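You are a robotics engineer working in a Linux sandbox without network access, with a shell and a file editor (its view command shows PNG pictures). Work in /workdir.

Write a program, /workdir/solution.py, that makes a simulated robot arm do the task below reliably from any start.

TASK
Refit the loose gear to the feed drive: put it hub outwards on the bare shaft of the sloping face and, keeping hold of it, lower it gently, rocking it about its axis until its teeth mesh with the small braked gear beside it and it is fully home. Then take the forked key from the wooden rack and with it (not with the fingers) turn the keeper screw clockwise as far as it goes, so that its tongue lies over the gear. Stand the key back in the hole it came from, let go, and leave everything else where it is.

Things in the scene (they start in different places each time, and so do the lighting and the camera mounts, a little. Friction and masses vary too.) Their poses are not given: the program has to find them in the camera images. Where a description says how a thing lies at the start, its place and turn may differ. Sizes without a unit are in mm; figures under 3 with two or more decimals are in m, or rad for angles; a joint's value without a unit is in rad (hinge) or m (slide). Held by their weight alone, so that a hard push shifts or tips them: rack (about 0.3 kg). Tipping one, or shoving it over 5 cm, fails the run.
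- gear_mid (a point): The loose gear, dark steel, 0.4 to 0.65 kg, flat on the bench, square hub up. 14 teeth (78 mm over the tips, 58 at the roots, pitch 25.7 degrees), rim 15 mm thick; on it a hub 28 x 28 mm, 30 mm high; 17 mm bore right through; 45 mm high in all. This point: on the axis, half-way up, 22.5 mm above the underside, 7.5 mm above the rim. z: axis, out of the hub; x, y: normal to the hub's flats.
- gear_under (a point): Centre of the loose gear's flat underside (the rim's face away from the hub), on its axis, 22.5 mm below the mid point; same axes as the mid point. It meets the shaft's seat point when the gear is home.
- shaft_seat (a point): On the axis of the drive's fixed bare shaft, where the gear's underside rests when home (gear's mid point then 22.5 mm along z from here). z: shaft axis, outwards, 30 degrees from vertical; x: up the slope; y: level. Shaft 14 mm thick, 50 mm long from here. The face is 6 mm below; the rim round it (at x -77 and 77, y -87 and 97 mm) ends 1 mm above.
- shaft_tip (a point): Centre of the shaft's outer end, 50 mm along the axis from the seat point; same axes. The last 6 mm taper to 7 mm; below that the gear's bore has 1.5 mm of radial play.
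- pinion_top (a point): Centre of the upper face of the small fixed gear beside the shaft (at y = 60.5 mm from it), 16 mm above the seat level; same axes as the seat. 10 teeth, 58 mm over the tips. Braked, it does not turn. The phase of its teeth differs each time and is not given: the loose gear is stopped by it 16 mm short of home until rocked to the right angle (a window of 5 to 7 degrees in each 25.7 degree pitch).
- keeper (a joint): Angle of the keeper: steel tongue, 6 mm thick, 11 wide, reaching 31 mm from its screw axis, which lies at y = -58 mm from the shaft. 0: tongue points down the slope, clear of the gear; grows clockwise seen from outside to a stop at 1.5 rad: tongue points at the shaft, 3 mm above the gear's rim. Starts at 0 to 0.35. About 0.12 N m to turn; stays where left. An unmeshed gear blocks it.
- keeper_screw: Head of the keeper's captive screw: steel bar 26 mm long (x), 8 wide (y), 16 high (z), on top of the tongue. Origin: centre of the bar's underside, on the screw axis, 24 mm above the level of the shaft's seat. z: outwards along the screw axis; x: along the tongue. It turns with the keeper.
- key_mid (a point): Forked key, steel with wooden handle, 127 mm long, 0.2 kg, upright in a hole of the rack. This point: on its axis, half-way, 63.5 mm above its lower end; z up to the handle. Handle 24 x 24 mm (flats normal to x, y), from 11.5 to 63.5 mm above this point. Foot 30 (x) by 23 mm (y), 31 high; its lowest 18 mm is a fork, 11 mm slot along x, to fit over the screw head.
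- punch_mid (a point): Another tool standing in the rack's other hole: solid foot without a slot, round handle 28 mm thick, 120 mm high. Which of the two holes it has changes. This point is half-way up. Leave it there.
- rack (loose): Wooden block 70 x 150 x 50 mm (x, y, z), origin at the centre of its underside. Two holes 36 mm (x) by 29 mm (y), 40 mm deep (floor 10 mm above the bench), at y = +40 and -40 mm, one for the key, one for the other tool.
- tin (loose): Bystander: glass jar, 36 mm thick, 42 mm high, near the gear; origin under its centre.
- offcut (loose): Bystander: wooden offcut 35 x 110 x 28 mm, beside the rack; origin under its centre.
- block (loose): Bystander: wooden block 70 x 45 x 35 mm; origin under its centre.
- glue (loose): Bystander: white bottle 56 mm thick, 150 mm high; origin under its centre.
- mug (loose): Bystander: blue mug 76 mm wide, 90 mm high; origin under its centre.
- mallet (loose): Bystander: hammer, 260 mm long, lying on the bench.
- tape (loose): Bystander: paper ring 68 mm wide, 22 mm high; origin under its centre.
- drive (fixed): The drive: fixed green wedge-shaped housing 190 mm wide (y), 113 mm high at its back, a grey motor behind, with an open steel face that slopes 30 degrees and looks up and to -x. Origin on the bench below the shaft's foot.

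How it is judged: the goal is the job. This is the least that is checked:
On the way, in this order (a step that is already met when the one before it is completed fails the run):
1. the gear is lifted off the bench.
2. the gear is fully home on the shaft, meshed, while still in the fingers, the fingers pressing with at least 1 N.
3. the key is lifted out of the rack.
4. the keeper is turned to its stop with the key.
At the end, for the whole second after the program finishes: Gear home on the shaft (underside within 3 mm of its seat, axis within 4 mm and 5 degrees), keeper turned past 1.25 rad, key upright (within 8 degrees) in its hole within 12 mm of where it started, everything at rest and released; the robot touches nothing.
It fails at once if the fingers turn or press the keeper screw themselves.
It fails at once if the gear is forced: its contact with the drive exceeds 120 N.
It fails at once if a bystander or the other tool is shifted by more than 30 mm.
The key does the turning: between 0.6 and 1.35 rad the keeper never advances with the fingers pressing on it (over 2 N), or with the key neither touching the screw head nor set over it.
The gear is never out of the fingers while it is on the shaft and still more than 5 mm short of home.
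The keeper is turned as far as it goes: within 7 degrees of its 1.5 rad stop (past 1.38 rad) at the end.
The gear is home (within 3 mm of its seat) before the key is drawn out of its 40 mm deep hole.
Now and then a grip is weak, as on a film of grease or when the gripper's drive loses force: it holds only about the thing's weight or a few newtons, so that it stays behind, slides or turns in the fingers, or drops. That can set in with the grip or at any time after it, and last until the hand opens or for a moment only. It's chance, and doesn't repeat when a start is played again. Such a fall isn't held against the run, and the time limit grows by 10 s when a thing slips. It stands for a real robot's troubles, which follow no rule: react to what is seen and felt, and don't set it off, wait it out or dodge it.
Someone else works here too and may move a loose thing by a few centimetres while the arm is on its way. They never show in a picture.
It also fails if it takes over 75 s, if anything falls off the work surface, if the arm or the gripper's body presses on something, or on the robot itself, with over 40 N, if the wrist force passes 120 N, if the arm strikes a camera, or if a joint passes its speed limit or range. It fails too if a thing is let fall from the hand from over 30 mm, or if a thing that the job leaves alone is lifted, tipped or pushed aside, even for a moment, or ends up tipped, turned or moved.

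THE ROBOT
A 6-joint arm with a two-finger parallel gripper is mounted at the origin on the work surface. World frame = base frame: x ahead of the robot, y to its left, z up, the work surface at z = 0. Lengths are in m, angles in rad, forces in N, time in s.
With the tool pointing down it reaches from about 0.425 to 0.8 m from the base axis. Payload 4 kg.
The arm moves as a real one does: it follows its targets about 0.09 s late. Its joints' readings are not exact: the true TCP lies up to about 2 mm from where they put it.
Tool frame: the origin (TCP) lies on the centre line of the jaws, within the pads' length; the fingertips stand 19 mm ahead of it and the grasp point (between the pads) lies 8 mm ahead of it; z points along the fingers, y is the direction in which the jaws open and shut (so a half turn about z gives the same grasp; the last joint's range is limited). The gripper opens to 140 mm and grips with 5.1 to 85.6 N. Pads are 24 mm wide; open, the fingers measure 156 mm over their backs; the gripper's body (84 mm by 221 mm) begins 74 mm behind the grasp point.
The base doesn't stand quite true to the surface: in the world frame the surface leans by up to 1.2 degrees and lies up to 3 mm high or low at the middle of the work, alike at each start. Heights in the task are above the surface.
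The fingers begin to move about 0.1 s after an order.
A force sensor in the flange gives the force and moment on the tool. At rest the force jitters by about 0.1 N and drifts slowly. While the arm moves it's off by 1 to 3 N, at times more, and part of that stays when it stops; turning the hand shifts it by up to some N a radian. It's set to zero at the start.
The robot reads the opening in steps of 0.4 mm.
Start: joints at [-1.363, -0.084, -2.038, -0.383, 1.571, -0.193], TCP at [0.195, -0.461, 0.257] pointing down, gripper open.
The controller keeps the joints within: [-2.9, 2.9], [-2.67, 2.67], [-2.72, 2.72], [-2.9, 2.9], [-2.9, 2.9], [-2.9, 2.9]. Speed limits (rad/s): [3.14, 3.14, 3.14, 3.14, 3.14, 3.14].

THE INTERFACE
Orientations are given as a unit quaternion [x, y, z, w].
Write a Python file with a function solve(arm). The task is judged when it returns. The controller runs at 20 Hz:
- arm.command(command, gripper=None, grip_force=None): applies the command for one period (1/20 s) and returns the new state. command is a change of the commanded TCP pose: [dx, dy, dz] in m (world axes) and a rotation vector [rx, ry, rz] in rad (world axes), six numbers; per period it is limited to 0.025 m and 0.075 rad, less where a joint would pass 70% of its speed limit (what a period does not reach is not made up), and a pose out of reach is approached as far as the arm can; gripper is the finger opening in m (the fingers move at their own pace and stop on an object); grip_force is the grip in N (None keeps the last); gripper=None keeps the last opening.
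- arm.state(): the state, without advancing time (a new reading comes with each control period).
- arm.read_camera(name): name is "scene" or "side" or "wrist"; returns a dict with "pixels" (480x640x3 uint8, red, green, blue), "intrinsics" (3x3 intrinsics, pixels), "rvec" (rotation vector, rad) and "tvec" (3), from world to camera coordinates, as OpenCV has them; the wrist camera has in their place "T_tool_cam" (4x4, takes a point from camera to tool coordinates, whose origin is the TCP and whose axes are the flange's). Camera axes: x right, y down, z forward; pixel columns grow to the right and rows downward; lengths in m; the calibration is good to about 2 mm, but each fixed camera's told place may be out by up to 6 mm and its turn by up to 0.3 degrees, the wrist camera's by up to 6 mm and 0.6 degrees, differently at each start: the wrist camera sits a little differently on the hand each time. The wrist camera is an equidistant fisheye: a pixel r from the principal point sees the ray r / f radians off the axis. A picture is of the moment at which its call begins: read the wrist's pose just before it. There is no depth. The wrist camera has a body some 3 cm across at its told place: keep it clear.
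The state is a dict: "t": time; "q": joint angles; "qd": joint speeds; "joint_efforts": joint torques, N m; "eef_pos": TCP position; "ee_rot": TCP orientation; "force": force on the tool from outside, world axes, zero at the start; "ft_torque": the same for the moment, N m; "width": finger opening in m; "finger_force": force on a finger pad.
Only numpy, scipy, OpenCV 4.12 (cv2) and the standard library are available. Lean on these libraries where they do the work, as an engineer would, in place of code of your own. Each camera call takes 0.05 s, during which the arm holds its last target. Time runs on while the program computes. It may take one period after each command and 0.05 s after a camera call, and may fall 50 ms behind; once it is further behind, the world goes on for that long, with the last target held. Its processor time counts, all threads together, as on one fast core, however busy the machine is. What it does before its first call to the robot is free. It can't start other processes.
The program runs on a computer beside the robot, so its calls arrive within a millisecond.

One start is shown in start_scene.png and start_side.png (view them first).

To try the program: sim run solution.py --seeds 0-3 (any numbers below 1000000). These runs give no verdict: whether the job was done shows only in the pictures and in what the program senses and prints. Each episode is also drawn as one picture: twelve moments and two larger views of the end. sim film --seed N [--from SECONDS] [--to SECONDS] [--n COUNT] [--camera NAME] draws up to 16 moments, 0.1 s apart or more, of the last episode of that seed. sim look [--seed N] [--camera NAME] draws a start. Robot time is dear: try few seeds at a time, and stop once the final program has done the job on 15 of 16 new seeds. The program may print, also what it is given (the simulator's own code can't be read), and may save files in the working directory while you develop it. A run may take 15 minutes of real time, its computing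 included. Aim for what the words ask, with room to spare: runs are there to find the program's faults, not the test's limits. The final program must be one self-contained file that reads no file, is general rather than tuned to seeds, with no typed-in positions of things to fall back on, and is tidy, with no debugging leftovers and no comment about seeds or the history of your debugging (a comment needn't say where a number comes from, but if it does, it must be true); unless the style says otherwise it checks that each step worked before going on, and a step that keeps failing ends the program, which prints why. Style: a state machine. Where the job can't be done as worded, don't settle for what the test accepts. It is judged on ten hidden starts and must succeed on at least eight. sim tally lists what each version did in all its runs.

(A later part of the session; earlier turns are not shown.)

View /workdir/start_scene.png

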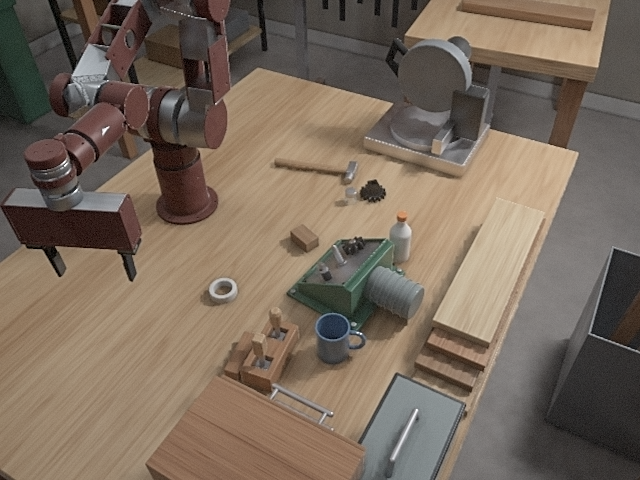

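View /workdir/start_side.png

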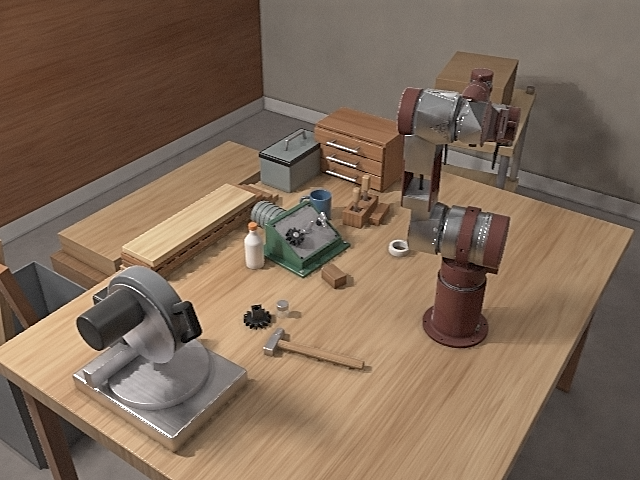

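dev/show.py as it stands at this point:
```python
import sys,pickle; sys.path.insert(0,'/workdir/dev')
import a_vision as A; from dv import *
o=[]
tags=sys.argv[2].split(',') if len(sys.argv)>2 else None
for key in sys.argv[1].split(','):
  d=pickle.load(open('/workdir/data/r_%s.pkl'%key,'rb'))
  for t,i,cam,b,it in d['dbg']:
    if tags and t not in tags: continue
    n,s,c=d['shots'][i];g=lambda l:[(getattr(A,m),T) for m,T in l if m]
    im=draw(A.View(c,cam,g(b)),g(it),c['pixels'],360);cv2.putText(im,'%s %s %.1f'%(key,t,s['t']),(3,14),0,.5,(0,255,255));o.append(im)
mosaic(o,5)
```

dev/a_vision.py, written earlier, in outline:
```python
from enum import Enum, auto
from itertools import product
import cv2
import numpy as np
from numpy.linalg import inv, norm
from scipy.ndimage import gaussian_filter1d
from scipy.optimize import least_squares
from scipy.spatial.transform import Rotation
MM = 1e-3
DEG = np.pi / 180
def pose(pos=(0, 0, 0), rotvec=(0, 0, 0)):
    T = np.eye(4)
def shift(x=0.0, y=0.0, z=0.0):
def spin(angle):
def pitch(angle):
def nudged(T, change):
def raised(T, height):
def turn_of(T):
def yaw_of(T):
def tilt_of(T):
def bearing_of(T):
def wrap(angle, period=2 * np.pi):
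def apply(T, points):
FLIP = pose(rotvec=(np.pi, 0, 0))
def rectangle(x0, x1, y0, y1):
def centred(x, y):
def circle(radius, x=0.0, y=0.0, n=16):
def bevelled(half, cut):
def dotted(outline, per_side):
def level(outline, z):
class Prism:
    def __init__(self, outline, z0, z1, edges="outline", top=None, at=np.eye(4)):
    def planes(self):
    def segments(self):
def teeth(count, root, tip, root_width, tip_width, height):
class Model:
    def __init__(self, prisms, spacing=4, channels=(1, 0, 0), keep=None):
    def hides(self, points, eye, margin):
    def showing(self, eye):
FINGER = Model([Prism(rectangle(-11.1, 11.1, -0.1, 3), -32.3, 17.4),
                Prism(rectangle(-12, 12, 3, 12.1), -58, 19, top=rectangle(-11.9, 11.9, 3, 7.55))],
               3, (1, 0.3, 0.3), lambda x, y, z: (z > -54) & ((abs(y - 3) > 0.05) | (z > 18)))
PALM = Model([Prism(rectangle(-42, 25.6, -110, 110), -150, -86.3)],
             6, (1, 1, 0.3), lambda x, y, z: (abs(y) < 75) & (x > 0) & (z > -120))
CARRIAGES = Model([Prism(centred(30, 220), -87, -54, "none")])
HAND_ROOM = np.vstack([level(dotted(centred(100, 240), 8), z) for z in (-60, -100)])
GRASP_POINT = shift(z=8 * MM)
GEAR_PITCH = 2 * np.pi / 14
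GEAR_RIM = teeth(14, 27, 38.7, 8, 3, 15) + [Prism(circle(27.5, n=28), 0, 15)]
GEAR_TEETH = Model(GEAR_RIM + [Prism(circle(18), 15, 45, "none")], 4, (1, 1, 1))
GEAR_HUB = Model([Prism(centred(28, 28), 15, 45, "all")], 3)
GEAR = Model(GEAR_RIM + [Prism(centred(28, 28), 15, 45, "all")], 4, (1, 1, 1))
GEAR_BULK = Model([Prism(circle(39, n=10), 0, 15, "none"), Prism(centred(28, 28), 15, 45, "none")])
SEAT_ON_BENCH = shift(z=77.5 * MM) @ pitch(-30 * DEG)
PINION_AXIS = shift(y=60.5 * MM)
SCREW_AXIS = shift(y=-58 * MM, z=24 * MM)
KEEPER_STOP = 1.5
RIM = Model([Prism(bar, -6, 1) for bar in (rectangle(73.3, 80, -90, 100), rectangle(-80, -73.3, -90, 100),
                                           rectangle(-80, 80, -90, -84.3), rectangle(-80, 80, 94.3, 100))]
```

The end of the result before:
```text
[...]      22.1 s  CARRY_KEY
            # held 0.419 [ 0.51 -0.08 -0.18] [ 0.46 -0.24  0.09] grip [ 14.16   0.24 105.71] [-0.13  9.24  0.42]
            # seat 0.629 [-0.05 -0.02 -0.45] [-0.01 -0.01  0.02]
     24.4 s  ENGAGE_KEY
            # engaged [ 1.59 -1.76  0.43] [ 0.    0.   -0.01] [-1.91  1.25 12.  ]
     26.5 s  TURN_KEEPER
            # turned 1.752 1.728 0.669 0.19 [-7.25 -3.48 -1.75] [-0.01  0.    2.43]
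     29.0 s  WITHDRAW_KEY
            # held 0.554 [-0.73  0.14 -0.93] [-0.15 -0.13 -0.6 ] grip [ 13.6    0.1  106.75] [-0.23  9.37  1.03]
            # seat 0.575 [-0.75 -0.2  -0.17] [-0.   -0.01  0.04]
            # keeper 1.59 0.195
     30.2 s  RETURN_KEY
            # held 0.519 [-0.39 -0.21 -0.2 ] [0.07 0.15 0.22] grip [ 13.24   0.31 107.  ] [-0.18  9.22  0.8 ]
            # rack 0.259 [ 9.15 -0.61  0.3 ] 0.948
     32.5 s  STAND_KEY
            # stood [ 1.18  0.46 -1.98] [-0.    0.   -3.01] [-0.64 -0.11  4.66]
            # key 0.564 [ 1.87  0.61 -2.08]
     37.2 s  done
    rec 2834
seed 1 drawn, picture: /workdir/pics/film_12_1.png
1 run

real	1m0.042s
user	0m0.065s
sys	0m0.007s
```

```bash
cd /workdir; python3 dev/show.py 2834; cat > dev/lg.py <<'E'
import sys,pickle; sys.path.insert(0,'/workdir/dev')
from a_vision import *
np.set_printoptions(precision=2,suppress=True,linewidth=200,floatmode='fixed',sign=' ')
d=pickle.load(open('/workdir/data/r_%s.pkl'%sys.argv[1],'rb'));a,b=map(float,sys.argv[2:4]);S=d['seat'] if len(sys.argv)<5 else d['rack'];z=None
for s,T,g in d['log']:
    if a<=s['t']<=b:
        X=inv(S)@pose(s["eef_pos"], Rotation.from_quat(s["ee_rot"]).as_rotvec());C=inv(S)@T
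        if z is None: z=s
        print('%.2f'%s['t'],C[:3,3]*1e3,(X[:3,3]-C[:3,3])*1e3,'%6.1f'%(yaw_of(C)/DEG),turn_of(X@inv(C))/DEG,'F',(s['force']-z['force'])@S[:3,:3],'M',(s['ft_torque']-z['ft_torque'])@S[:3,:3],'%.1f %.0f'%(s['width']*1e3,s['finger_force']))
E
python3 dev/lg.py 2834 12.4 16.4; echo; python3 dev/lg.py 2834 25 29.6
```

View /workdir/pics/m.png

View /workdir/pics/film_12_1.png

```text
12.44 [  1.18   0.03  93.48] [ 0.43 -0.40  0.33]   -8.7 [-0.07 -0.05  0.03] F [ 0.00  0.00  0.00] M [ 0.00  0.00  0.00] 27.6 60
12.49 [  1.18   0.03  93.48] [ 0.59 -0.34  0.43]   -8.7 [-0.07 -0.07  0.04] F [ 0.09  0.53  0.18] M [ 0.04 -0.02  0.01] 27.6 60
12.54 [  1.18   0.03  93.48] [ 0.74 -0.35  0.53]   -8.7 [-0.08 -0.08  0.05] F [ 0.18  0.41  0.14] M [ 0.01 -0.06  0.00] 27.6 60
12.59 [  1.18   0.03  93.48] [ 0.69 -0.31  0.50]   -8.7 [-0.08 -0.07  0.05] F [ 0.23  0.68 -0.14] M [ 0.01  0.00  0.01] 27.6 60
12.64 [  1.17   0.03  92.48] [ 0.95 -0.24  1.37]   -8.7 [-0.11 -0.11  0.07] F [ 0.06  0.60  0.88] M [ 0.03 -0.00  0.01] 27.6 60
12.69 [  1.17   0.03  91.48] [ 1.27 -0.17  1.61]   -8.7 [-0.11 -0.15  0.09] F [ 0.71  0.81  0.93] M [ 0.04 -0.11  0.01] 27.6 60
12.74 [  1.17   0.03  90.55] [ 0.93 -0.16  1.31]   -8.7 [-0.09 -0.10  0.07] F [-0.02 -0.02  0.88] M [ 0.01 -0.03  0.00] 27.6 60
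12.79 [  1.17   0.03  89.63] [ 0.52 -0.04  0.92]   -8.7 [-0.06 -0.05  0.04] F [-0.47  0.22  0.06] M [ 0.01  0.02  0.01] 27.6 60
12.84 [  1.17   0.03  88.70] [ 0.38  0.09  0.69]   -8.7 [-0.03 -0.04  0.03] F [ 0.46  0.40 -0.47] M [ 0.03 -0.01  0.01] 27.6 60
12.89 [  1.17   0.04  87.70] [ 0.40  0.10  0.67]   -8.7 [-0.02 -0.04  0.04] F [ 0.49  0.14 -0.52] M [ 0.02 -0.01  0.01] 27.6 60
12.94 [  1.17   0.04  86.70] [ 0.39  0.06  0.64]   -8.7 [-0.02 -0.04  0.03] F [ 0.77  0.39 -0.24] M [ 0.01 -0.02  0.01] 27.6 60
12.99 [  1.16   0.04  85.70] [ 0.35  0.07  0.58]   -8.7 [-0.02 -0.03  0.03] F [ 0.50 -0.51 -0.17] M [ 0.02 -0.02  0.01] 27.6 60
13.04 [  1.16   0.04  84.70] [ 0.30  0.09  0.53]   -8.7 [-0.01 -0.03  0.03] F [ 0.27  0.26  0.37] M [ 0.02 -0.03  0.00] 27.6 60
13.09 [  1.16   0.04  83.70] [ 0.29  0.10  0.50]   -8.7 [-0.01 -0.02  0.03] F [ 0.39  0.92 -0.48] M [ 0.01 -0.02  0.01] 27.6 60
13.14 [  1.16   0.04  82.72] [ 0.28  0.10  0.48]   -8.7 [-0.01 -0.02  0.03] F [ 0.47  0.65  0.16] M [ 0.02 -0.02  0.01] 27.6 60
13.19 [  1.16   0.04  81.72] [ 0.28  0.09  0.49]   -8.7 [-0.01 -0.02  0.03] F [-0.14  0.46  0.14] M [ 0.02 -0.03  0.01] 27.6 60
13.24 [  1.16   0.04  80.72] [ 0.29  0.09  0.49]   -8.7 [-0.01 -0.02  0.03] F [ 0.56  0.32 -0.24] M [ 0.01 -0.02  0.02] 27.6 60
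13.29 [  1.16   0.04  79.72] [ 0.28  0.09  0.49]   -8.7 [-0.01 -0.02  0.03] F [ 0.62  0.69 -0.25] M [ 0.02 -0.02  0.01] 27.6 60
13.34 [  1.15   0.04  78.72] [ 0.29  0.08  0.48]   -8.7 [-0.02 -0.02  0.03] F [ 0.44  0.14 -0.37] M [ 0.02 -0.00  0.00] 27.6 60
13.39 [  1.15   0.04  77.22] [ 0.42  0.03  0.83]   -8.7 [-0.03 -0.04  0.03] F [ 0.19  0.63 -0.02] M [ 0.01 -0.04  0.01] 27.6 60
13.44 [  1.15   0.04  75.72] [ 0.47  0.02  0.89]   -8.7 [-0.03 -0.05  0.04] F [-0.26  0.15  0.12] M [ 0.01 -0.05  0.02] 27.6 60
13.49 [  1.15   0.05  74.22] [ 0.33  0.04  0.77]   -8.7 [-0.02 -0.03  0.03] F [-0.18  0.39  0.23] M [ 0.01 -0.02  0.01] 27.6 60
13.54 [  1.15   0.05  72.72] [ 0.21  0.08  0.67]   -8.7 [-0.01 -0.01  0.02] F [ 0.11  0.37 -0.12] M [ 0.01 -0.02  0.02] 27.6 60
13.59 [  1.14   0.05  71.23] [ 0.19  0.10  0.62]   -8.7 [-0.00 -0.01  0.02] F [-0.33 -0.26 -0.31] M [ 0.02 -0.01  0.01] 27.6 60
13.64 [  1.14   0.05  69.73] [ 0.22  0.10  0.64]   -8.7 [-0.00 -0.02  0.02] F [ 0.03  0.17 -0.66] M [ 0.02 -0.02  0.01] 27.6 60
13.69 [  1.14   0.05  68.23] [ 0.24  0.09  0.65]   -8.7 [-0.01 -0.02  0.02] F [ 0.14  0.14 -0.60] M [ 0.01 -0.02  0.01] 27.6 60
13.74 [  1.14   0.05  66.73] [ 0.25  0.09  0.66]   -8.7 [-0.01 -0.02  0.02] F [ 0.56  0.06 -0.15] M [ 0.01 -0.02  0.01] 27.6 60
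13.79 [  1.13   0.05  65.23] [ 0.25  0.09  0.67]   -8.7 [-0.01 -0.02  0.02] F [ 0.29  0.12 -0.85] M [ 0.01 -0.02  0.01] 27.6 60
13.84 [  1.13   0.05  63.73] [ 0.26  0.08  0.68]   -8.7 [-0.01 -0.02  0.02] F [-0.07  0.32 -0.97] M [ 0.02 -0.02  0.01] 27.6 60
13.89 [  1.13   0.06  62.23] [ 0.26  0.08  0.68]   -8.7 [-0.01 -0.02  0.03] F [-0.25 -0.08 -0.46] M [ 0.02 -0.01  0.01] 27.6 60
13.94 [  1.13   0.06  60.73] [ 0.27  0.08  0.69]   -8.7 [-0.01 -0.02  0.03] F [-0.14  0.52 -0.48] M [ 0.01 -0.02  0.01] 27.6 60
13.99 [  1.13   0.06  59.23] [ 0.27  0.08  0.70]   -8.7 [-0.01 -0.02  0.03] F [ 0.59  0.05 -0.32] M [ 0.01 -0.02  0.01] 27.6 60
14.04 [  1.12   0.06  57.73] [ 0.26  0.09  0.70]   -8.7 [-0.01 -0.02  0.07] F [ 0.66 -0.16  0.11] M [-0.01 -0.06 -0.00] 27.6 60
14.09 [  1.12   0.07  57.13] [ 0.02  0.18  0.08]   -7.8 [ 0.02  0.01 -0.32] F [ 0.37  0.56 -0.50] M [ 0.02 -0.00  0.01] 27.6 60
14.14 [  1.12   0.07  56.53] [-0.05  0.20 -0.01]   -7.1 [ 0.02  0.02 -0.36] F [ 0.06  0.51 -0.28] M [ 0.02  0.01  0.01] 27.6 60
14.19 [  1.12   0.07  55.93] [ 0.18  0.15  0.19]   -6.7 [-0.00 -0.01 -0.27] F [ 1.13 -0.01  0.25] M [ 0.02 -0.02  0.01] 27.6 60
14.24 [  1.12   0.07  55.33] [ 0.38  0.08  0.37]   -6.7 [-0.02 -0.04 -0.09] F [ 0.67  0.58  0.15] M [ 0.01 -0.04  0.01] 27.6 60
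14.29 [  1.12   0.07  54.74] [ 0.40  0.04  0.42]   -7.1 [-0.03 -0.04  0.15] F [ 0.34  0.88  0.25] M [ 0.01 -0.02  0.02] 27.6 60
14.34 [  1.12   0.07  54.14] [ 0.36  0.04  0.42]   -7.8 [-0.03 -0.03  0.29] F [-0.07  0.44  0.49] M [ 0.01 -0.03  0.01] 27.6 60
14.39 [  1.12   0.06  53.55] [ 0.33  0.07  0.39]   -8.7 [-0.02 -0.03  0.41] F [-0.04  0.21  0.20] M [ 0.02 -0.03  0.00] 27.6 60
14.44 [  1.12   0.06  52.97] [ 0.31  0.07  0.37]   -9.6 [-0.02 -0.03  0.45] F [-0.53  0.78 -0.78] M [ 0.02 -0.02  0.00] 27.6 60
14.49 [  1.11   0.05  52.37] [ 0.30  0.07  0.37]  -10.3 [-0.02 -0.03  0.42] F [ 0.04  0.75 -0.40] M [ 0.02 -0.03  0.00] 27.6 60
14.54 [  1.11   0.05  51.77] [ 0.30  0.07  0.37]  -10.6 [-0.02 -0.03  0.31] F [ 0.36  0.61 -0.30] M [ 0.01 -0.02  0.00] 27.6 60
14.59 [  1.11   0.05  51.17] [ 0.29  0.07  0.35]  -10.6 [-0.02 -0.03  0.14] F [ 0.30  0.46 -0.52] M [ 0.02 -0.02 -0.00] 27.6 60
14.64 [  1.11   0.06  50.57] [ 0.28  0.08  0.34]  -10.2 [-0.02 -0.02 -0.10] F [ 0.51  0.59  0.11] M [ 0.01 -0.03  0.01] 27.6 60
14.69 [  1.11   0.06  49.97] [ 0.27  0.09  0.33]   -9.5 [-0.02 -0.02 -0.25] F [ 0.27  0.00 -0.30] M [ 0.01 -0.03  0.01] 27.6 60
14.74 [  1.11   0.07  49.37] [ 0.26  0.09  0.32]   -8.6 [-0.01 -0.02 -0.37] F [ 0.26 -0.10  0.22] M [ 0.01 -0.02  0.01] 27.6 60
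14.79 [  1.11   0.07  48.77] [ 0.27  0.09  0.32]   -7.8 [-0.01 -0.02 -0.41] F [ 0.45 -0.26 -0.31] M [ 0.02 -0.02  0.01] 27.6 60
14.84 [  1.11   0.08  48.18] [ 0.26  0.09  0.31]   -7.1 [-0.02 -0.02 -0.47] F [ 0.45  0.77  0.05] M [ 0.03 -0.00  0.03] 27.6 60
14.89 [  1.11   0.07  47.18] [ 0.36  0.06  0.58]   -8.2 [-0.03 -0.04  0.36] F [ 0.35  0.21 -0.01] M [ 0.01 -0.03  0.01] 27.6 60
14.94 [  1.11   0.07  46.18] [ 0.39  0.05  0.62]   -8.2 [-0.02 -0.04  0.13] F [-0.39  0.48  0.15] M [ 0.01 -0.04  0.01] 27.6 60
14.99 [  1.11   0.07  45.18] [ 0.29  0.07  0.53]   -8.2 [-0.02 -0.03  0.08] F [ 0.27  0.11  0.13] M [ 0.01 -0.02  0.00] 27.6 60
15.04 [  1.10   0.07  44.18] [ 0.21  0.10  0.46]   -8.2 [-0.01 -0.02  0.05] F [-0.01  0.09 -0.22] M [ 0.01 -0.02  0.01] 27.6 60
15.09 [  1.10   0.07  43.18] [ 0.19  0.12  0.43]   -8.2 [-0.01 -0.01  0.04] F [ 0.12 -0.24  0.28] M [ 0.01 -0.02 -0.00] 27.6 60
15.14 [  1.10   0.08  42.18] [ 0.21  0.12  0.43]   -8.2 [-0.01 -0.02  0.04] F [ 0.06 -0.20  0.28] M [ 0.01 -0.03  0.00] 27.6 60
15.19 [  1.10   0.08  41.19] [ 0.21  0.12  0.43]   -8.2 [-0.00 -0.02  0.03] F [-0.23  0.01 -0.53] M [ 0.00 -0.04  0.01] 27.6 60
15.24 [  1.10   0.08  40.80] [ 0.07  0.18  0.03]   -8.2 [ 0.01  0.00  0.03] F [-0.05  0.39 -0.97] M [ 0.02 -0.01  0.02] 27.6 60
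15.29 [  1.10   0.08  40.40] [ 0.03  0.18 -0.01]   -8.2 [ 0.01  0.01  0.02] F [-0.29  0.53 -0.69] M [ 0.02  0.00  0.01] 27.6 60
15.34 [  1.10   0.08  40.00] [ 0.19  0.15  0.13]   -8.2 [-0.00 -0.02  0.03] F [-0.13  0.17 -0.75] M [ 0.02 -0.02  0.01] 27.6 60
15.39 [  1.10   0.08  39.60] [ 0.32  0.11  0.24]   -8.2 [-0.01 -0.03  0.03] F [ 0.22  0.13 -0.21] M [ 0.02 -0.03  0.01] 27.6 60
15.44 [  1.10   0.08  39.20] [ 0.33  0.07  0.28]   -8.2 [-0.02 -0.03  0.03] F [ 0.44  0.06 -0.00] M [ 0.01 -0.03  0.01] 27.6 60
15.49 [  1.10   0.08  38.80] [ 0.31  0.07  0.28]   -8.2 [-0.02 -0.03  0.03] F [ 0.12  0.02 -0.24] M [ 0.01 -0.02  0.01] 27.6 60
15.54 [  1.10   0.08  38.40] [ 0.29  0.08  0.27]   -8.2 [-0.02 -0.03  0.03] F [-0.06  0.25 -0.35] M [ 0.02 -0.02  0.01] 27.6 60
15.59 [  1.09   0.08  38.00] [ 0.28  0.09  0.26]   -8.2 [-0.02 -0.03  0.03] F [-0.63  0.49  0.45] M [ 0.07  0.04  0.01] 27.6 60
15.64 [  1.09   0.08  37.60] [ 0.56 -0.17  0.63]   -8.2 [-0.07 -0.08  0.04] F [-1.22  0.60  3.80] M [ 0.11  0.09  0.01] 27.6 60
15.69 [  1.09   0.08  37.21] [ 0.91 -0.46  0.98]   -8.2 [-0.12 -0.13  0.06] F [-1.24  1.24  6.88] M [ 0.22  0.17  0.02] 27.6 60
15.74 [  1.09   0.08  37.00] [ 1.14 -0.67  1.17]   -8.2 [-0.16 -0.17  0.08] F [-1.62  1.95  9.85] M [ 0.32  0.23  0.02] 27.6 60
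15.79 [  1.09   0.08  36.93] [ 1.27 -0.78  1.23]   -8.2 [-0.18 -0.19  0.08] F [-1.78  1.91 11.10] M [ 0.38  0.29  0.02] 27.6 60
15.84 [  1.09   0.08  37.02] [ 1.27 -0.78  1.14]   -8.2 [-0.18 -0.19  0.07] F [-1.97  1.80 10.91] M [ 0.36  0.29  0.02] 27.6 60
15.89 [  1.09   0.08  37.16] [ 1.27 -0.78  1.00]   -8.1 [-0.18 -0.19  0.06] F [-2.08  1.97 10.82] M [ 0.37  0.29  0.02] 27.6 60
15.94 [  1.09   0.08  37.30] [ 1.27 -0.78  0.86]   -8.1 [-0.18 -0.19  0.05] F [-1.83  1.83 10.93] M [ 0.35  0.28  0.02] 27.6 60
15.99 [  1.09   0.08  37.43] [ 1.27 -0.77  0.74]   -8.1 [-0.18 -0.18  0.05] F [-1.69  1.40  9.11] M [ 0.28  0.23  0.01] 27.6 60
16.04 [  1.09   0.08  37.57] [ 1.28 -0.77  0.62]   -8.1 [-0.18 -0.17  0.05] F [-1.56  1.12  7.00] M [ 0.13  0.15  0.01] 27.6 60
16.09 [  1.09   0.08  37.57] [ 1.28 -0.77  0.61]   -8.1 [-0.18 -0.17  0.05] F [-1.39  0.91  6.91] M [ 0.11  0.11  0.00] 27.6 60
16.14 [  1.09   0.08  37.57] [ 2.09 -0.47  0.73]   -8.1 [-0.12 -0.28  0.11] F [ 2.43 -0.24  4.56] M [-0.04 -0.72  0.01] 32.7 0
16.19 [  1.09   0.08  37.57] [ 2.18 -0.27  0.80]   -8.1 [-0.10 -0.30  0.12] F [ 2.64  0.58  4.99] M [ 0.04 -0.72  0.02] 40.3 0
16.24 [  1.09   0.08  37.57] [ 1.73 -0.26  0.57]   -8.1 [-0.06 -0.24  0.08] F [ 2.64  0.62  4.80] M [-0.00 -0.69  0.01] 43.2 0
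16.29 [  1.09   0.08  37.57] [ 1.58  0.05  0.44]   -8.1 [-0.02 -0.21  0.09] F [ 3.48  0.64  4.67] M [ 0.02 -0.74  0.01] 44.3 0
16.34 [  1.10   0.08  39.25] [ 0.93  0.57 -0.84]   -8.1 [ 0.07 -0.12  0.08] F [ 3.12  0.35  3.96] M [ 0.03 -0.74  0.00] 44.6 0
16.39 [  1.10   0.07  43.81] [-0.08  0.94 -3.00]   -8.1 [ 0.14  0.03  0.04] F [ 3.09  0.79  2.59] M [ 0.04 -0.68  0.01] 45.0 0

25.03 [  3.53 -58.91 151.78] [ 0.25  0.46 -0.33]  -20.2 [ 0.03 -0.01  0.06] F [ 0.00  0.00  0.00] M [ 0.00  0.00  0.00] 24.0 50
25.08 [  3.53 -58.91 151.78] [ 0.40  0.42 -0.20]  -20.2 [ 0.02 -0.02  0.07] F [ 0.82  0.19  0.26] M [-0.00 -0.03  0.01] 24.0 50
25.13 [  3.53 -58.91 151.78] [ 0.68  0.22  0.09]  -20.2 [-0.02 -0.05  0.08] F [ 0.90  0.13  0.88] M [-0.04 -0.07  0.01] 24.0 50
25.18 [  3.53 -58.91 151.05] [ 0.68  0.22  0.73]  -20.2 [-0.04 -0.06  0.07] F [ 0.45  0.40  0.57] M [ 0.03 -0.02  0.01] 24.0 50
25.23 [  3.53 -58.91 150.39] [ 0.82 -0.06  1.10]  -20.2 [-0.08 -0.08  0.07] F [ 0.67  0.09  0.97] M [-0.02 -0.06  0.02] 24.0 50
25.28 [  3.53 -58.91 149.69] [ 0.74 -0.24  1.19]  -20.2 [-0.10 -0.08  0.06] F [ 0.92 -0.06  0.91] M [-0.03 -0.05  0.02] 24.0 50
25.33 [  3.53 -58.91 149.05] [ 0.44 -0.09  0.86]  -20.2 [-0.06 -0.05  0.03] F [ 0.31  0.25  0.50] M [ 0.00 -0.03  0.01] 24.0 50
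25.38 [  3.53 -58.91 148.40] [ 0.27 -0.04  0.66]  -20.2 [-0.04 -0.03  0.02] F [-0.12  0.35  0.38] M [-0.01 -0.03  0.00] 24.0 50
25.43 [  3.52 -58.91 147.69] [ 0.28 -0.06  0.64]  -20.2 [-0.04 -0.04  0.02] F [ 0.41 -0.10  1.18] M [-0.02 -0.04  0.01] 24.0 50
25.48 [  3.52 -58.91 146.97] [ 0.25 -0.01  0.57]  -20.2 [-0.03 -0.03  0.02] F [ 0.15 -0.13  0.58] M [-0.01 -0.05  0.01] 24.0 50
25.53 [  3.52 -58.91 146.36] [ 0.13  0.08  0.38]  -20.2 [-0.02 -0.02  0.01] F [ 0.10 -0.23  0.09] M [-0.01 -0.04  0.01] 24.0 50
25.58 [  3.52 -58.91 145.66] [ 0.11  0.11  0.36]  -20.2 [-0.01 -0.01  0.01] F [ 0.37  0.10  0.54] M [-0.01 -0.04  0.02] 24.0 50
25.63 [  3.52 -58.91 144.91] [ 0.14  0.13  0.39]  -20.2 [-0.01 -0.02  0.02] F [ 0.25 -0.43  0.85] M [-0.02 -0.04  0.01] 24.0 50
25.68 [  3.52 -58.91 144.21] [ 0.08  0.20  0.30]  -20.2 [-0.00 -0.01  0.02] F [ 0.50 -0.14  0.35] M [-0.01 -0.04  0.02] 24.0 50
25.73 [  3.52 -58.91 143.55] [ 0.02  0.23  0.20]  -20.2 [ 0.00 -0.00  0.01] F [ 0.42 -0.40  0.45] M [-0.00 -0.03  0.01] 24.0 50
25.78 [  3.52 -58.91 142.35] [ 0.24  0.12  0.62]  -20.2 [-0.02 -0.02  0.03] F [ 0.31  0.16  0.88] M [-0.02 -0.05  0.01] 24.0 50
25.83 [  3.52 -58.91 141.16] [ 0.38  0.07  0.73]  -20.2 [-0.03 -0.04  0.03] F [ 0.94  0.07  1.22] M [-0.02 -0.06  0.02] 24.0 50
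25.88 [  3.52 -58.91 140.07] [ 0.23  0.10  0.57]  -20.2 [-0.01 -0.02  0.02] F [ 0.26  0.29  0.33] M [-0.02 -0.04  0.01] 24.0 50
25.93 [  3.52 -58.91 139.05] [ 0.08  0.17  0.38]  -20.2 [ 0.00 -0.00  0.02] F [ 0.50  0.25  0.71] M [-0.01 -0.03  0.01] 24.0 50
25.98 [  3.52 -58.91 137.84] [ 0.14  0.16  0.48]  -20.2 [ 0.00 -0.01  0.02] F [ 0.36 -0.01  0.71] M [-0.01 -0.04  0.01] 24.0 50
26.03 [  3.52 -58.91 136.71] [ 0.22  0.13  0.51]  -20.2 [-0.01 -0.02  0.02] F [ 0.44 -0.60  0.94] M [-0.02 -0.05  0.00] 24.0 50
26.08 [  3.52 -58.91 135.58] [ 0.23  0.10  0.51]  -20.2 [-0.01 -0.02  0.02] F [ 0.72 -0.44  0.51] M [-0.03 -0.04 -0.00] 24.0 50
26.13 [  3.52 -58.91 134.50] [ 0.20  0.12  0.46]  -20.2 [-0.01 -0.01  0.02] F [-0.59 -0.15  0.65] M [-0.02 -0.04  0.00] 24.0 50
26.18 [  3.52 -58.91 133.33] [ 0.22  0.12  0.53]  -20.2 [-0.01 -0.02  0.02] F [ 0.20  0.14  0.49] M [-0.01 -0.05  0.00] 24.0 50
26.23 [  3.52 -58.91 132.65] [ 0.12  0.17  0.22]  -20.2 [ 0.01 -0.01  0.02] F [ 0.38 -0.20  0.06] M [-0.00 -0.04  0.01] 24.0 50
26.28 [  3.52 -58.91 131.94] [ 0.07  0.18  0.17]  -20.2 [ 0.01  0.00  0.02] F [ 0.21 -0.21  0.38] M [-0.02 -0.03  0.01] 24.0 50
26.33 [  3.52 -58.91 131.19] [ 0.23  0.12  0.32]  -20.2 [-0.01 -0.02  0.02] F [ 0.71 -0.07  0.44] M [-0.01 -0.05  0.01] 24.0 50
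26.38 [  3.52 -58.91 130.47] [ 0.56 -0.38  0.87]  -20.2 [-0.10 -0.05  0.05] F [-0.68  0.55  4.92] M [ 0.19  0.22 -0.00] 24.0 50
26.43 [  3.52 -58.91 129.76] [ 1.06 -0.98  1.50]  -20.2 [-0.20 -0.11  0.09] F [-0.95  0.54  9.39] M [ 0.43  0.46 -0.02] 24.0 50
26.48 [  3.52 -58.91 129.61] [ 1.35 -1.32  1.60]  -20.2 [-0.25 -0.14  0.10] F [-0.88  1.72 12.66] M [ 0.77  0.69 -0.04] 24.0 50
26.53 [  3.52 -58.91 130.02] [ 1.33 -1.29  1.20]  -20.2 [-0.25 -0.14  0.11] F [-1.50  1.35 12.13] M [ 0.64  0.66 -0.03] 24.0 50
26.58 [  3.52 -58.91 130.77] [ 1.18 -1.12  0.54]  -20.2 [-0.22 -0.11  0.08] F [ 0.31 -0.96  5.40] M [-0.20  0.05  0.03] 24.0 50
26.63 [  3.51 -58.93 133.21] [ 0.36 -0.01 -1.65]  -20.7 [-0.03  0.01  0.19] F [-0.39 -0.04  0.29] M [ 0.00  0.03  0.01] 24.0 50
26.68 [  3.50 -58.97 133.21] [ 0.21  0.57 -0.92]  -21.5 [ 0.02  0.07  0.37] F [-0.29 -0.17  0.60] M [-0.13  0.10  0.04] 24.0 50
26.73 [  3.47 -59.03 133.21] [ 0.52  0.29 -0.17]  -22.8 [-0.05  0.00  0.59] F [-0.05 -1.16  2.17] M [-0.20 -0.02  0.05] 24.0 50
26.78 [  3.43 -59.11 133.21] [ 0.12  0.29 -0.26]  -24.5 [-0.07  0.07  0.81] F [-0.05 -1.45  0.79] M [-0.45  0.07  0.08] 24.0 50
26.83 [  3.38 -59.21 133.21] [-0.13  0.25 -0.35]  -26.7 [-0.06  0.09  1.06] F [-0.51 -1.07  1.73] M [-0.38  0.06  0.20] 24.0 50
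26.88 [  3.32 -59.32 133.21] [-0.10  0.26 -0.35]  -29.0 [-0.06  0.09  1.21] F [-0.19 -1.14  1.27] M [-0.38  0.12  0.19] 24.0 50
26.93 [  3.26 -59.42 133.21] [-0.11  0.23 -0.36]  -31.3 [-0.05  0.08  1.25] F [-0.10 -1.11  1.95] M [-0.31  0.12  0.19] 24.0 50
26.98 [  3.19 -59.52 133.21] [-0.12  0.24 -0.37]  -33.6 [-0.05  0.09  1.26] F [-0.15 -1.25  1.47] M [-0.31  0.14  0.20] 24.0 50
27.03 [  3.12 -59.62 133.21] [-0.13  0.24 -0.37]  -35.8 [-0.05  0.09  1.27] F [ 0.20 -0.95  1.99] M [-0.31  0.12  0.20] 24.0 50
27.08 [  3.05 -59.71 133.21] [-0.13  0.25 -0.39]  -38.1 [-0.05  0.09  1.27] F [-0.59 -2.15  1.51] M [-0.31  0.14  0.20] 24.0 50
27.13 [  2.97 -59.80 133.21] [-0.14  0.25 -0.40]  -40.4 [-0.05  0.09  1.27] F [-0.56 -2.92  1.38] M [-0.32  0.14  0.19] 24.0 50
27.18 [  2.89 -59.89 133.21] [-0.15  0.26 -0.40]  -42.7 [-0.05  0.09  1.27] F [-1.12 -2.14  1.43] M [-0.31  0.14  0.20] 24.0 50
27.23 [  2.80 -59.97 133.21] [-0.15  0.26 -0.41]  -45.0 [-0.05  0.10  1.27] F [-0.47 -2.16  1.47] M [-0.32  0.15  0.19] 24.0 50
27.28 [  2.71 -60.05 133.21] [-0.17  0.28 -0.41]  -47.3 [-0.05  0.10  1.27] F [-1.35 -2.72  0.98] M [-0.36  0.13  0.19] 24.0 50
27.33 [  2.62 -60.13 133.21] [-0.16  0.29 -0.41]  -49.6 [-0.05  0.11  1.27] F [-0.59 -3.07 -0.12] M [-0.41  0.13  0.19] 24.0 50
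27.38 [  2.53 -60.20 133.21] [-0.13  0.29 -0.39]  -51.9 [-0.05  0.12  1.28] F [-0.84 -2.31 -0.88] M [-0.42  0.17  0.19] 24.0 50
27.43 [  2.43 -60.27 133.21] [-0.07  0.26 -0.32]  -54.2 [-0.05  0.13  1.28] F [-1.95 -2.65 -1.64] M [-0.34  0.27  0.20] 24.0 50
27.48 [  2.33 -60.34 133.21] [-0.02  0.25 -0.21]  -56.5 [-0.07  0.14  1.29] F [-2.25 -2.91 -1.18] M [-0.28  0.37  0.20] 24.0 50
27.53 [  2.23 -60.40 133.21] [-0.01  0.25 -0.14]  -58.8 [-0.08  0.14  1.30] F [-1.68 -3.29 -0.99] M [-0.28  0.39  0.20] 24.0 50
27.58 [  2.12 -60.46 133.21] [-0.03  0.28 -0.14]  -61.1 [-0.07  0.15  1.29] F [-2.12 -2.67 -1.01] M [-0.36  0.34  0.20] 24.0 50
27.63 [  2.01 -60.51 133.21] [-0.07  0.29 -0.15]  -63.3 [-0.05  0.16  1.28] F [-2.07 -4.01 -1.85] M [-0.44  0.28  0.20] 24.0 50
27.68 [  1.91 -60.56 133.21] [-0.07  0.29 -0.16]  -65.6 [-0.05  0.16  1.28] F [-1.68 -4.30 -0.56] M [-0.43  0.30  0.19] 24.0 50
27.73 [  1.79 -60.60 133.21] [-0.07  0.29 -0.17]  -67.9 [-0.05  0.17  1.28] F [-2.87 -3.80 -1.55] M [-0.42  0.32  0.20] 24.0 50
27.78 [  1.68 -60.64 133.21] [-0.07  0.30 -0.17]  -70.2 [-0.05  0.17  1.28] F [-2.86 -3.62 -0.73] M [-0.40  0.34  0.21] 24.0 50
27.83 [  1.57 -60.68 133.21] [-0.07  0.30 -0.18]  -72.5 [-0.05  0.17  1.28] F [-2.33 -3.91 -1.00] M [-0.40  0.34  0.20] 24.0 50
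27.88 [  1.45 -60.71 133.21] [-0.07  0.30 -0.18]  -74.8 [-0.05  0.17  1.28] F [-3.06 -4.19 -1.33] M [-0.39  0.36  0.20] 24.0 50
27.93 [  1.33 -60.73 133.21] [-0.08  0.30 -0.20]  -77.1 [-0.05  0.18  1.28] F [-2.85 -3.95 -1.06] M [-0.38  0.37  0.20] 24.0 50
27.98 [  1.22 -60.76 133.21] [-0.08  0.30 -0.20]  -79.4 [-0.05  0.18  1.28] F [-3.18 -4.41 -1.69] M [-0.35  0.40  0.19] 24.0 50
28.03 [  1.10 -60.77 133.21] [-0.08  0.30 -0.21]  -81.7 [-0.04  0.18  1.32] F [-2.84 -3.74 -1.38] M [-0.34  0.40  0.18] 24.0 50
28.08 [  1.01 -60.78 133.21] [-0.12  0.28 -0.22]  -83.4 [-0.04  0.17  1.12] F [-2.80 -4.26 -1.06] M [-0.32  0.38  0.17] 24.0 50
28.13 [  0.95 -60.79 133.21] [-0.14  0.28 -0.23]  -84.5 [-0.04  0.17  0.84] F [-2.59 -3.78 -0.85] M [-0.29  0.38  0.17] 24.0 50
28.18 [  0.90 -60.79 133.21] [-0.15  0.28 -0.23]  -85.4 [-0.04  0.17  0.64] F [-3.67 -3.79 -0.91] M [-0.30  0.40  0.17] 24.0 50
28.23 [  0.86 -60.79 133.21] [-0.13  0.29 -0.23]  -86.3 [-0.04  0.18  0.57] F [-3.48 -4.49 -1.47] M [-0.30  0.43  0.17] 24.0 50
28.28 [  0.82 -60.79 133.21] [-0.11  0.28 -0.22]  -87.1 [-0.04  0.18  0.54] F [-3.81 -4.77 -1.00] M [-0.31  0.50  0.19] 24.0 50
28.33 [  0.77 -60.79 133.21] [-0.13  0.28 -0.22]  -88.0 [-0.04  0.17  0.52] F [-3.96 -4.85 -1.47] M [-0.32  0.57  0.19] 24.0 50
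28.38 [  0.73 -60.79 133.21] [-0.14  0.27 -0.22]  -88.8 [-0.03  0.15  0.50] F [-4.63 -5.04 -1.03] M [-0.32  0.63  0.20] 24.0 50
28.43 [  0.68 -60.79 133.21] [-0.16  0.26 -0.22]  -89.7 [-0.03  0.14  0.48] F [-5.28 -4.65 -1.25] M [-0.29  0.67  0.19] 24.0 50
28.48 [  0.64 -60.79 133.21] [-0.17  0.25 -0.23]  -90.6 [-0.02  0.13  0.46] F [-4.54 -4.23 -1.03] M [-0.28  0.72  0.21] 24.0 50
28.53 [  0.59 -60.79 133.21] [-0.18  0.24 -0.22]  -91.4 [-0.02  0.12  0.45] F [-4.73 -4.13 -0.94] M [-0.27  0.75  0.21] 24.0 50
28.58 [  0.55 -60.79 133.21] [-0.19  0.22 -0.22]  -92.3 [-0.02  0.11  0.44] F [-5.13 -4.41 -1.30] M [-0.25  0.79  0.21] 24.0 50
28.63 [  0.50 -60.78 133.21] [-0.19  0.21 -0.21]  -93.1 [-0.02  0.10  0.43] F [-5.90 -4.18 -1.42] M [-0.22  0.84  0.21] 24.0 50
28.68 [  0.46 -60.78 133.21] [-0.19  0.20 -0.21]  -94.0 [-0.02  0.09  0.43] F [-5.76 -3.47 -1.60] M [-0.18  0.89  0.21] 24.0 50
28.73 [  0.41 -60.78 133.21] [-0.19  0.20 -0.21]  -94.9 [-0.01  0.09  0.42] F [-6.03 -3.54 -1.41] M [-0.19  0.91  0.23] 24.0 50
28.78 [  0.37 -60.77 133.21] [-0.18  0.17 -0.19]  -95.7 [-0.01  0.09  0.42] F [-5.06 -3.86 -1.14] M [-0.15  0.98  0.23] 24.0 50
28.83 [  0.32 -60.76 133.21] [-0.18  0.18 -0.19]  -96.6 [-0.01  0.08  0.42] F [-6.10 -3.35 -1.62] M [-0.14  1.02  0.23] 24.0 50
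28.88 [  0.28 -60.76 133.21] [-0.18  0.16 -0.18]  -97.4 [-0.01  0.08  0.42] F [-5.96 -3.88 -1.10] M [-0.12  1.06  0.24] 24.0 50
28.93 [  0.23 -60.75 133.21] [-0.18  0.16 -0.18]  -98.3 [-0.02  0.08  0.47] F [-6.76 -3.33 -1.46] M [-0.09  1.13  0.43] 24.0 50
28.98 [  0.19 -60.74 133.21] [-0.17  0.16 -0.18]  -99.2 [-0.03  0.08  0.54] F [-6.84 -3.38 -1.62] M [-0.09  1.20  0.67] 24.0 50
29.03 [  0.14 -60.73 133.21] [-0.17  0.16 -0.19] -100.0 [-0.04  0.08  0.65] F [-6.60 -3.59 -1.22] M [-0.08  1.24  0.89] 24.0 50
29.08 [  0.13 -60.73 133.21] [-0.20  0.15 -0.20] -100.0 [-0.04  0.06  0.39] F [-6.93 -3.46 -0.84] M [-0.05  1.22  0.90] 24.0 50
29.13 [  0.21 -60.75 133.21] [-0.33  0.12 -0.22]  -98.5 [-0.03  0.00 -0.48] F [-7.11 -3.14  1.27] M [ 0.03  1.24  0.58] 24.0 50
29.18 [  0.27 -60.76 133.21] [-0.42 -0.04 -0.25]  -97.0 [ 0.01 -0.04 -0.83] F [-7.08 -2.70  2.20] M [ 0.17  1.13  0.29] 24.0 50
29.23 [  0.33 -60.77 133.21] [-0.36 -0.03 -0.28]  -95.5 [ 0.02 -0.04 -0.97] F [-6.94 -3.14  0.22] M [-0.00  1.00  0.13] 24.0 50
29.28 [  0.38 -60.78 133.21] [-0.18 -0.04 -0.16]  -94.0 [ 0.04 -0.07 -1.10] F [-5.62 -3.78 -0.23] M [-0.17  0.81  0.12] 24.0 50
29.33 [  0.37 -60.78 135.21] [-0.08  0.05 -1.24]  -94.0 [ 0.07 -0.07 -0.51] F [-5.96 -4.64  0.00] M [-0.23  0.64  0.07] 24.0 50
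29.38 [  0.37 -60.78 137.18] [ 0.10  0.22 -1.40]  -94.0 [ 0.06 -0.05 -0.25] F [-5.33 -3.50  0.03] M [-0.20  0.78  0.10] 24.0 50
29.43 [  0.37 -60.78 139.16] [ 0.21  0.24 -1.25]  -94.0 [ 0.02 -0.02 -0.13] F [-5.59 -3.59 -0.44] M [-0.15  0.89  0.11] 24.0 50
29.48 [  0.37 -60.78 141.15] [ 0.28  0.02 -0.96]  -94.0 [-0.03  0.00 -0.07] F [-6.11 -3.74  0.24] M [-0.17  1.00  0.13] 24.0 50
29.53 [  0.37 -60.78 143.10] [ 0.33 -0.08 -0.77]  -94.0 [-0.06  0.01 -0.03] F [-5.97 -4.23 -0.41] M [-0.18  1.06  0.14] 24.0 50
29.58 [  0.37 -60.78 145.10] [ 0.36 -0.10 -0.73]  -94.0 [-0.07  0.01 -0.01] F [-5.86 -4.52 -0.81] M [-0.17  1.04  0.13] 24.0 50
```

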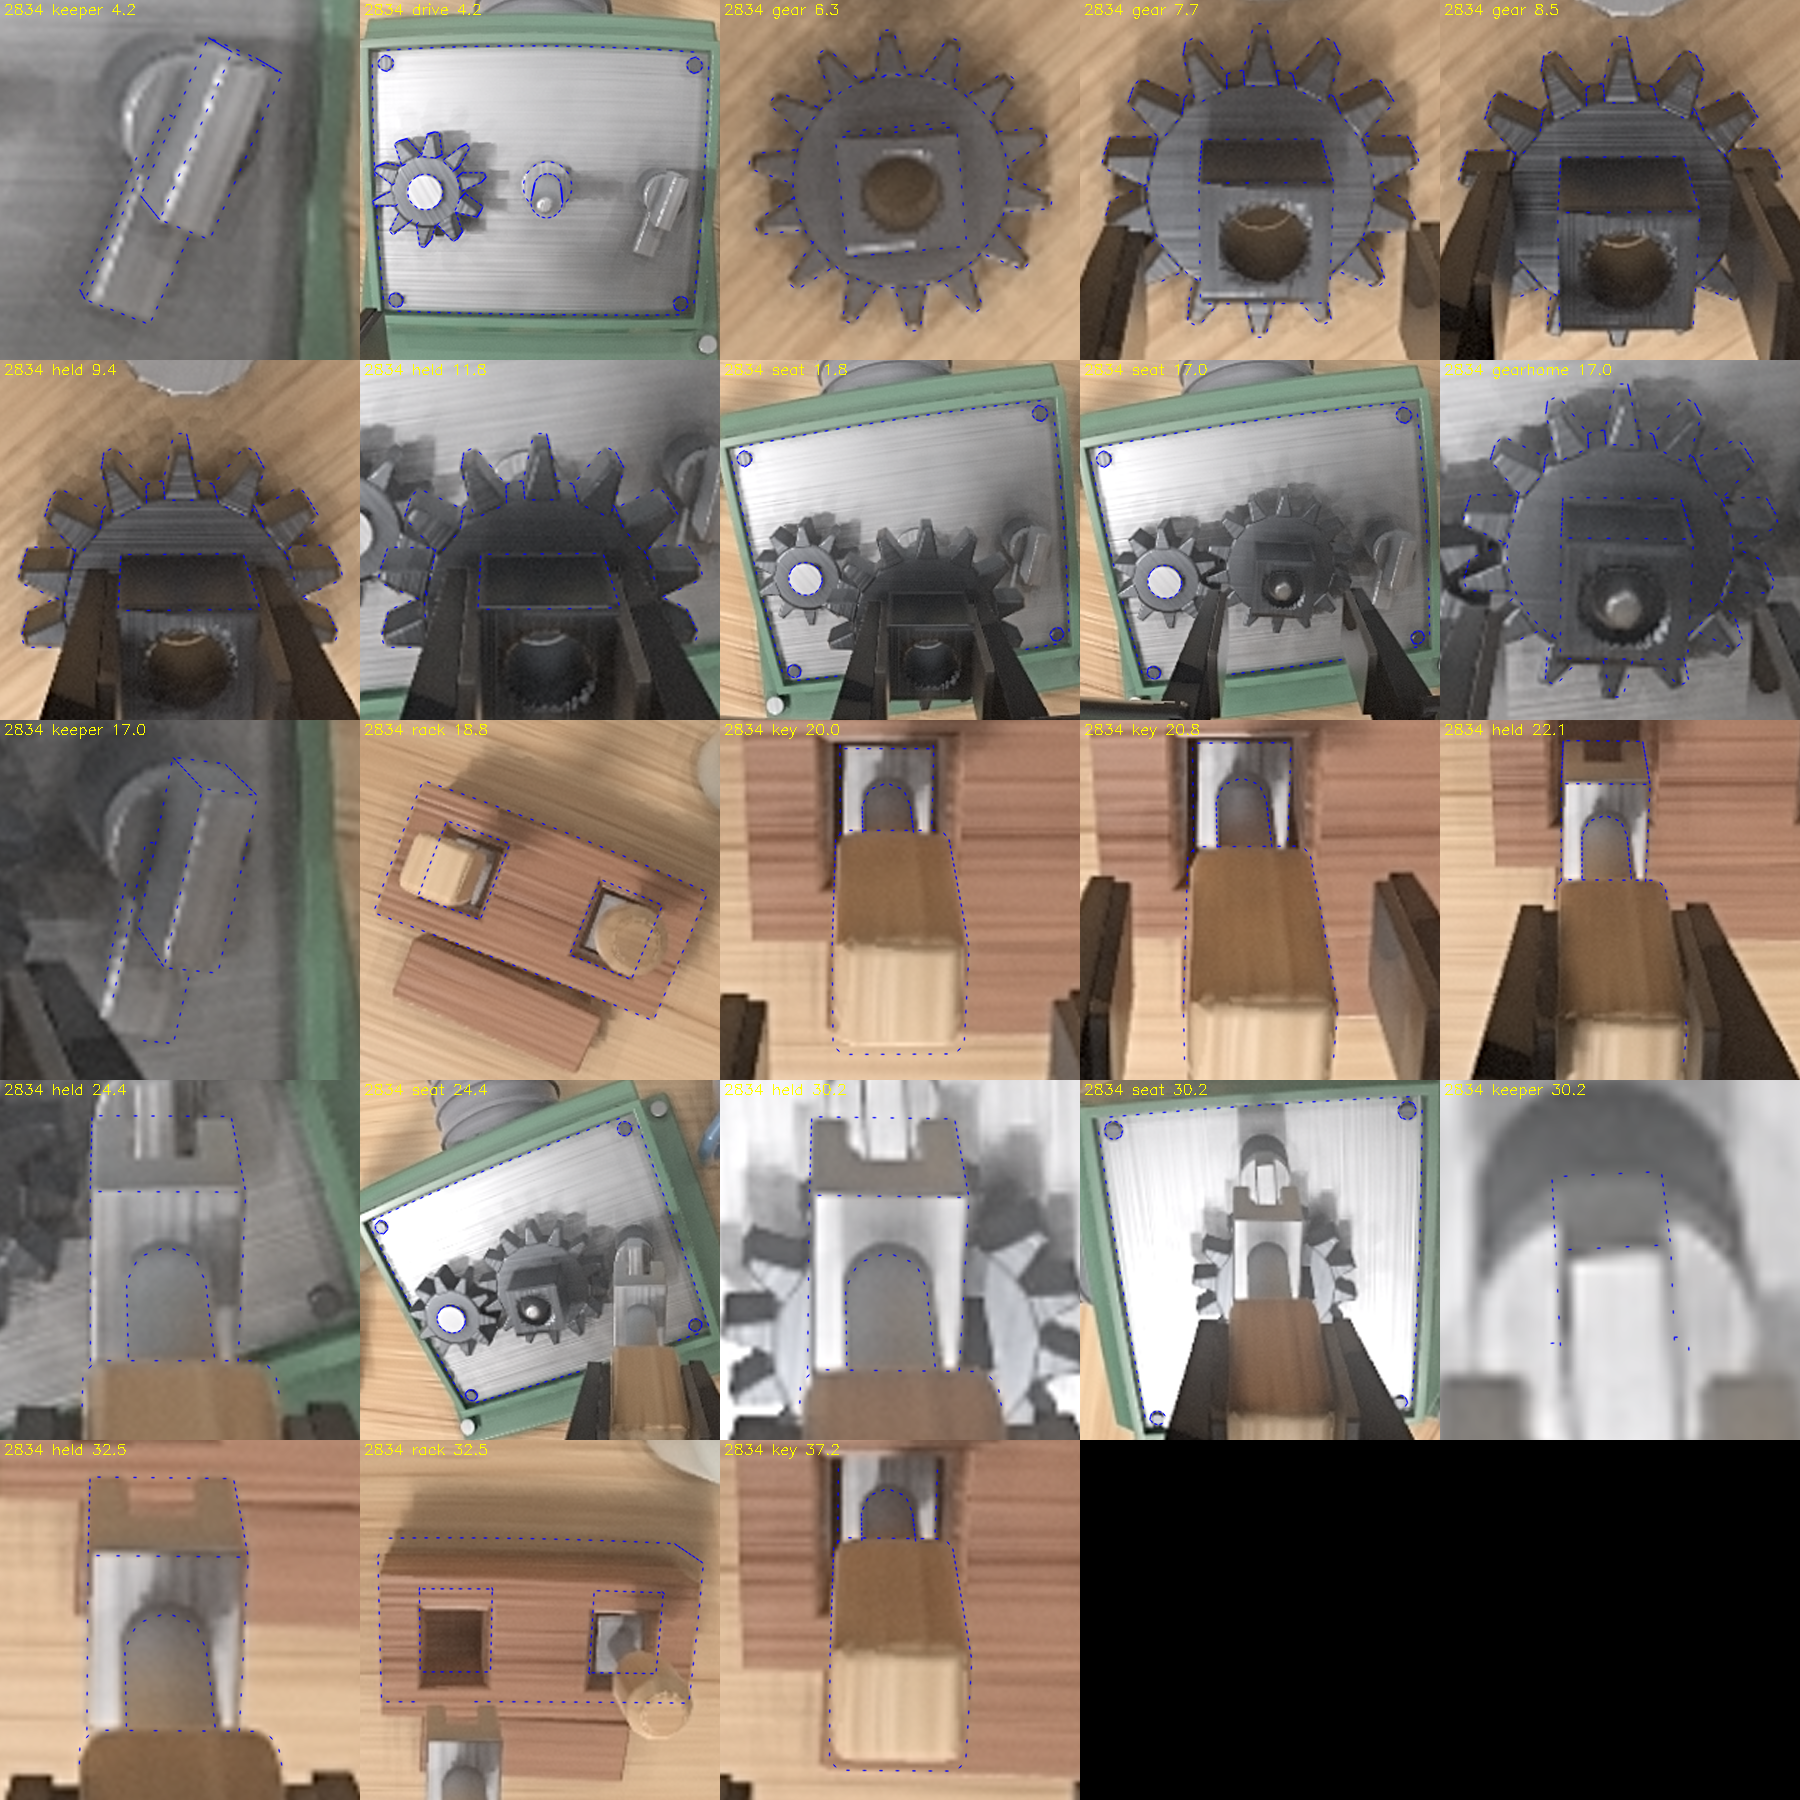

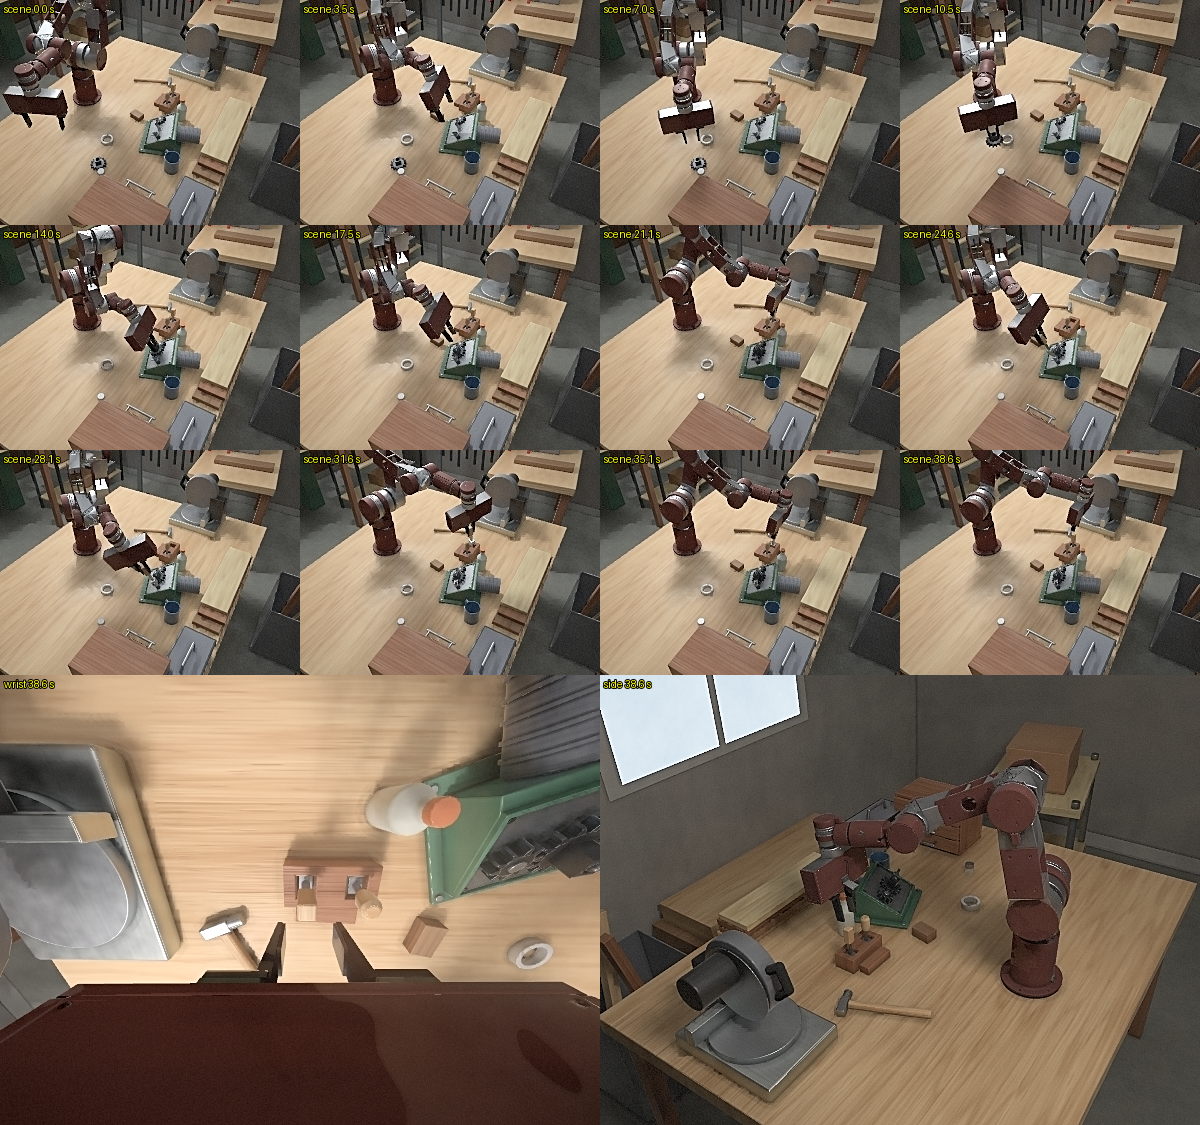

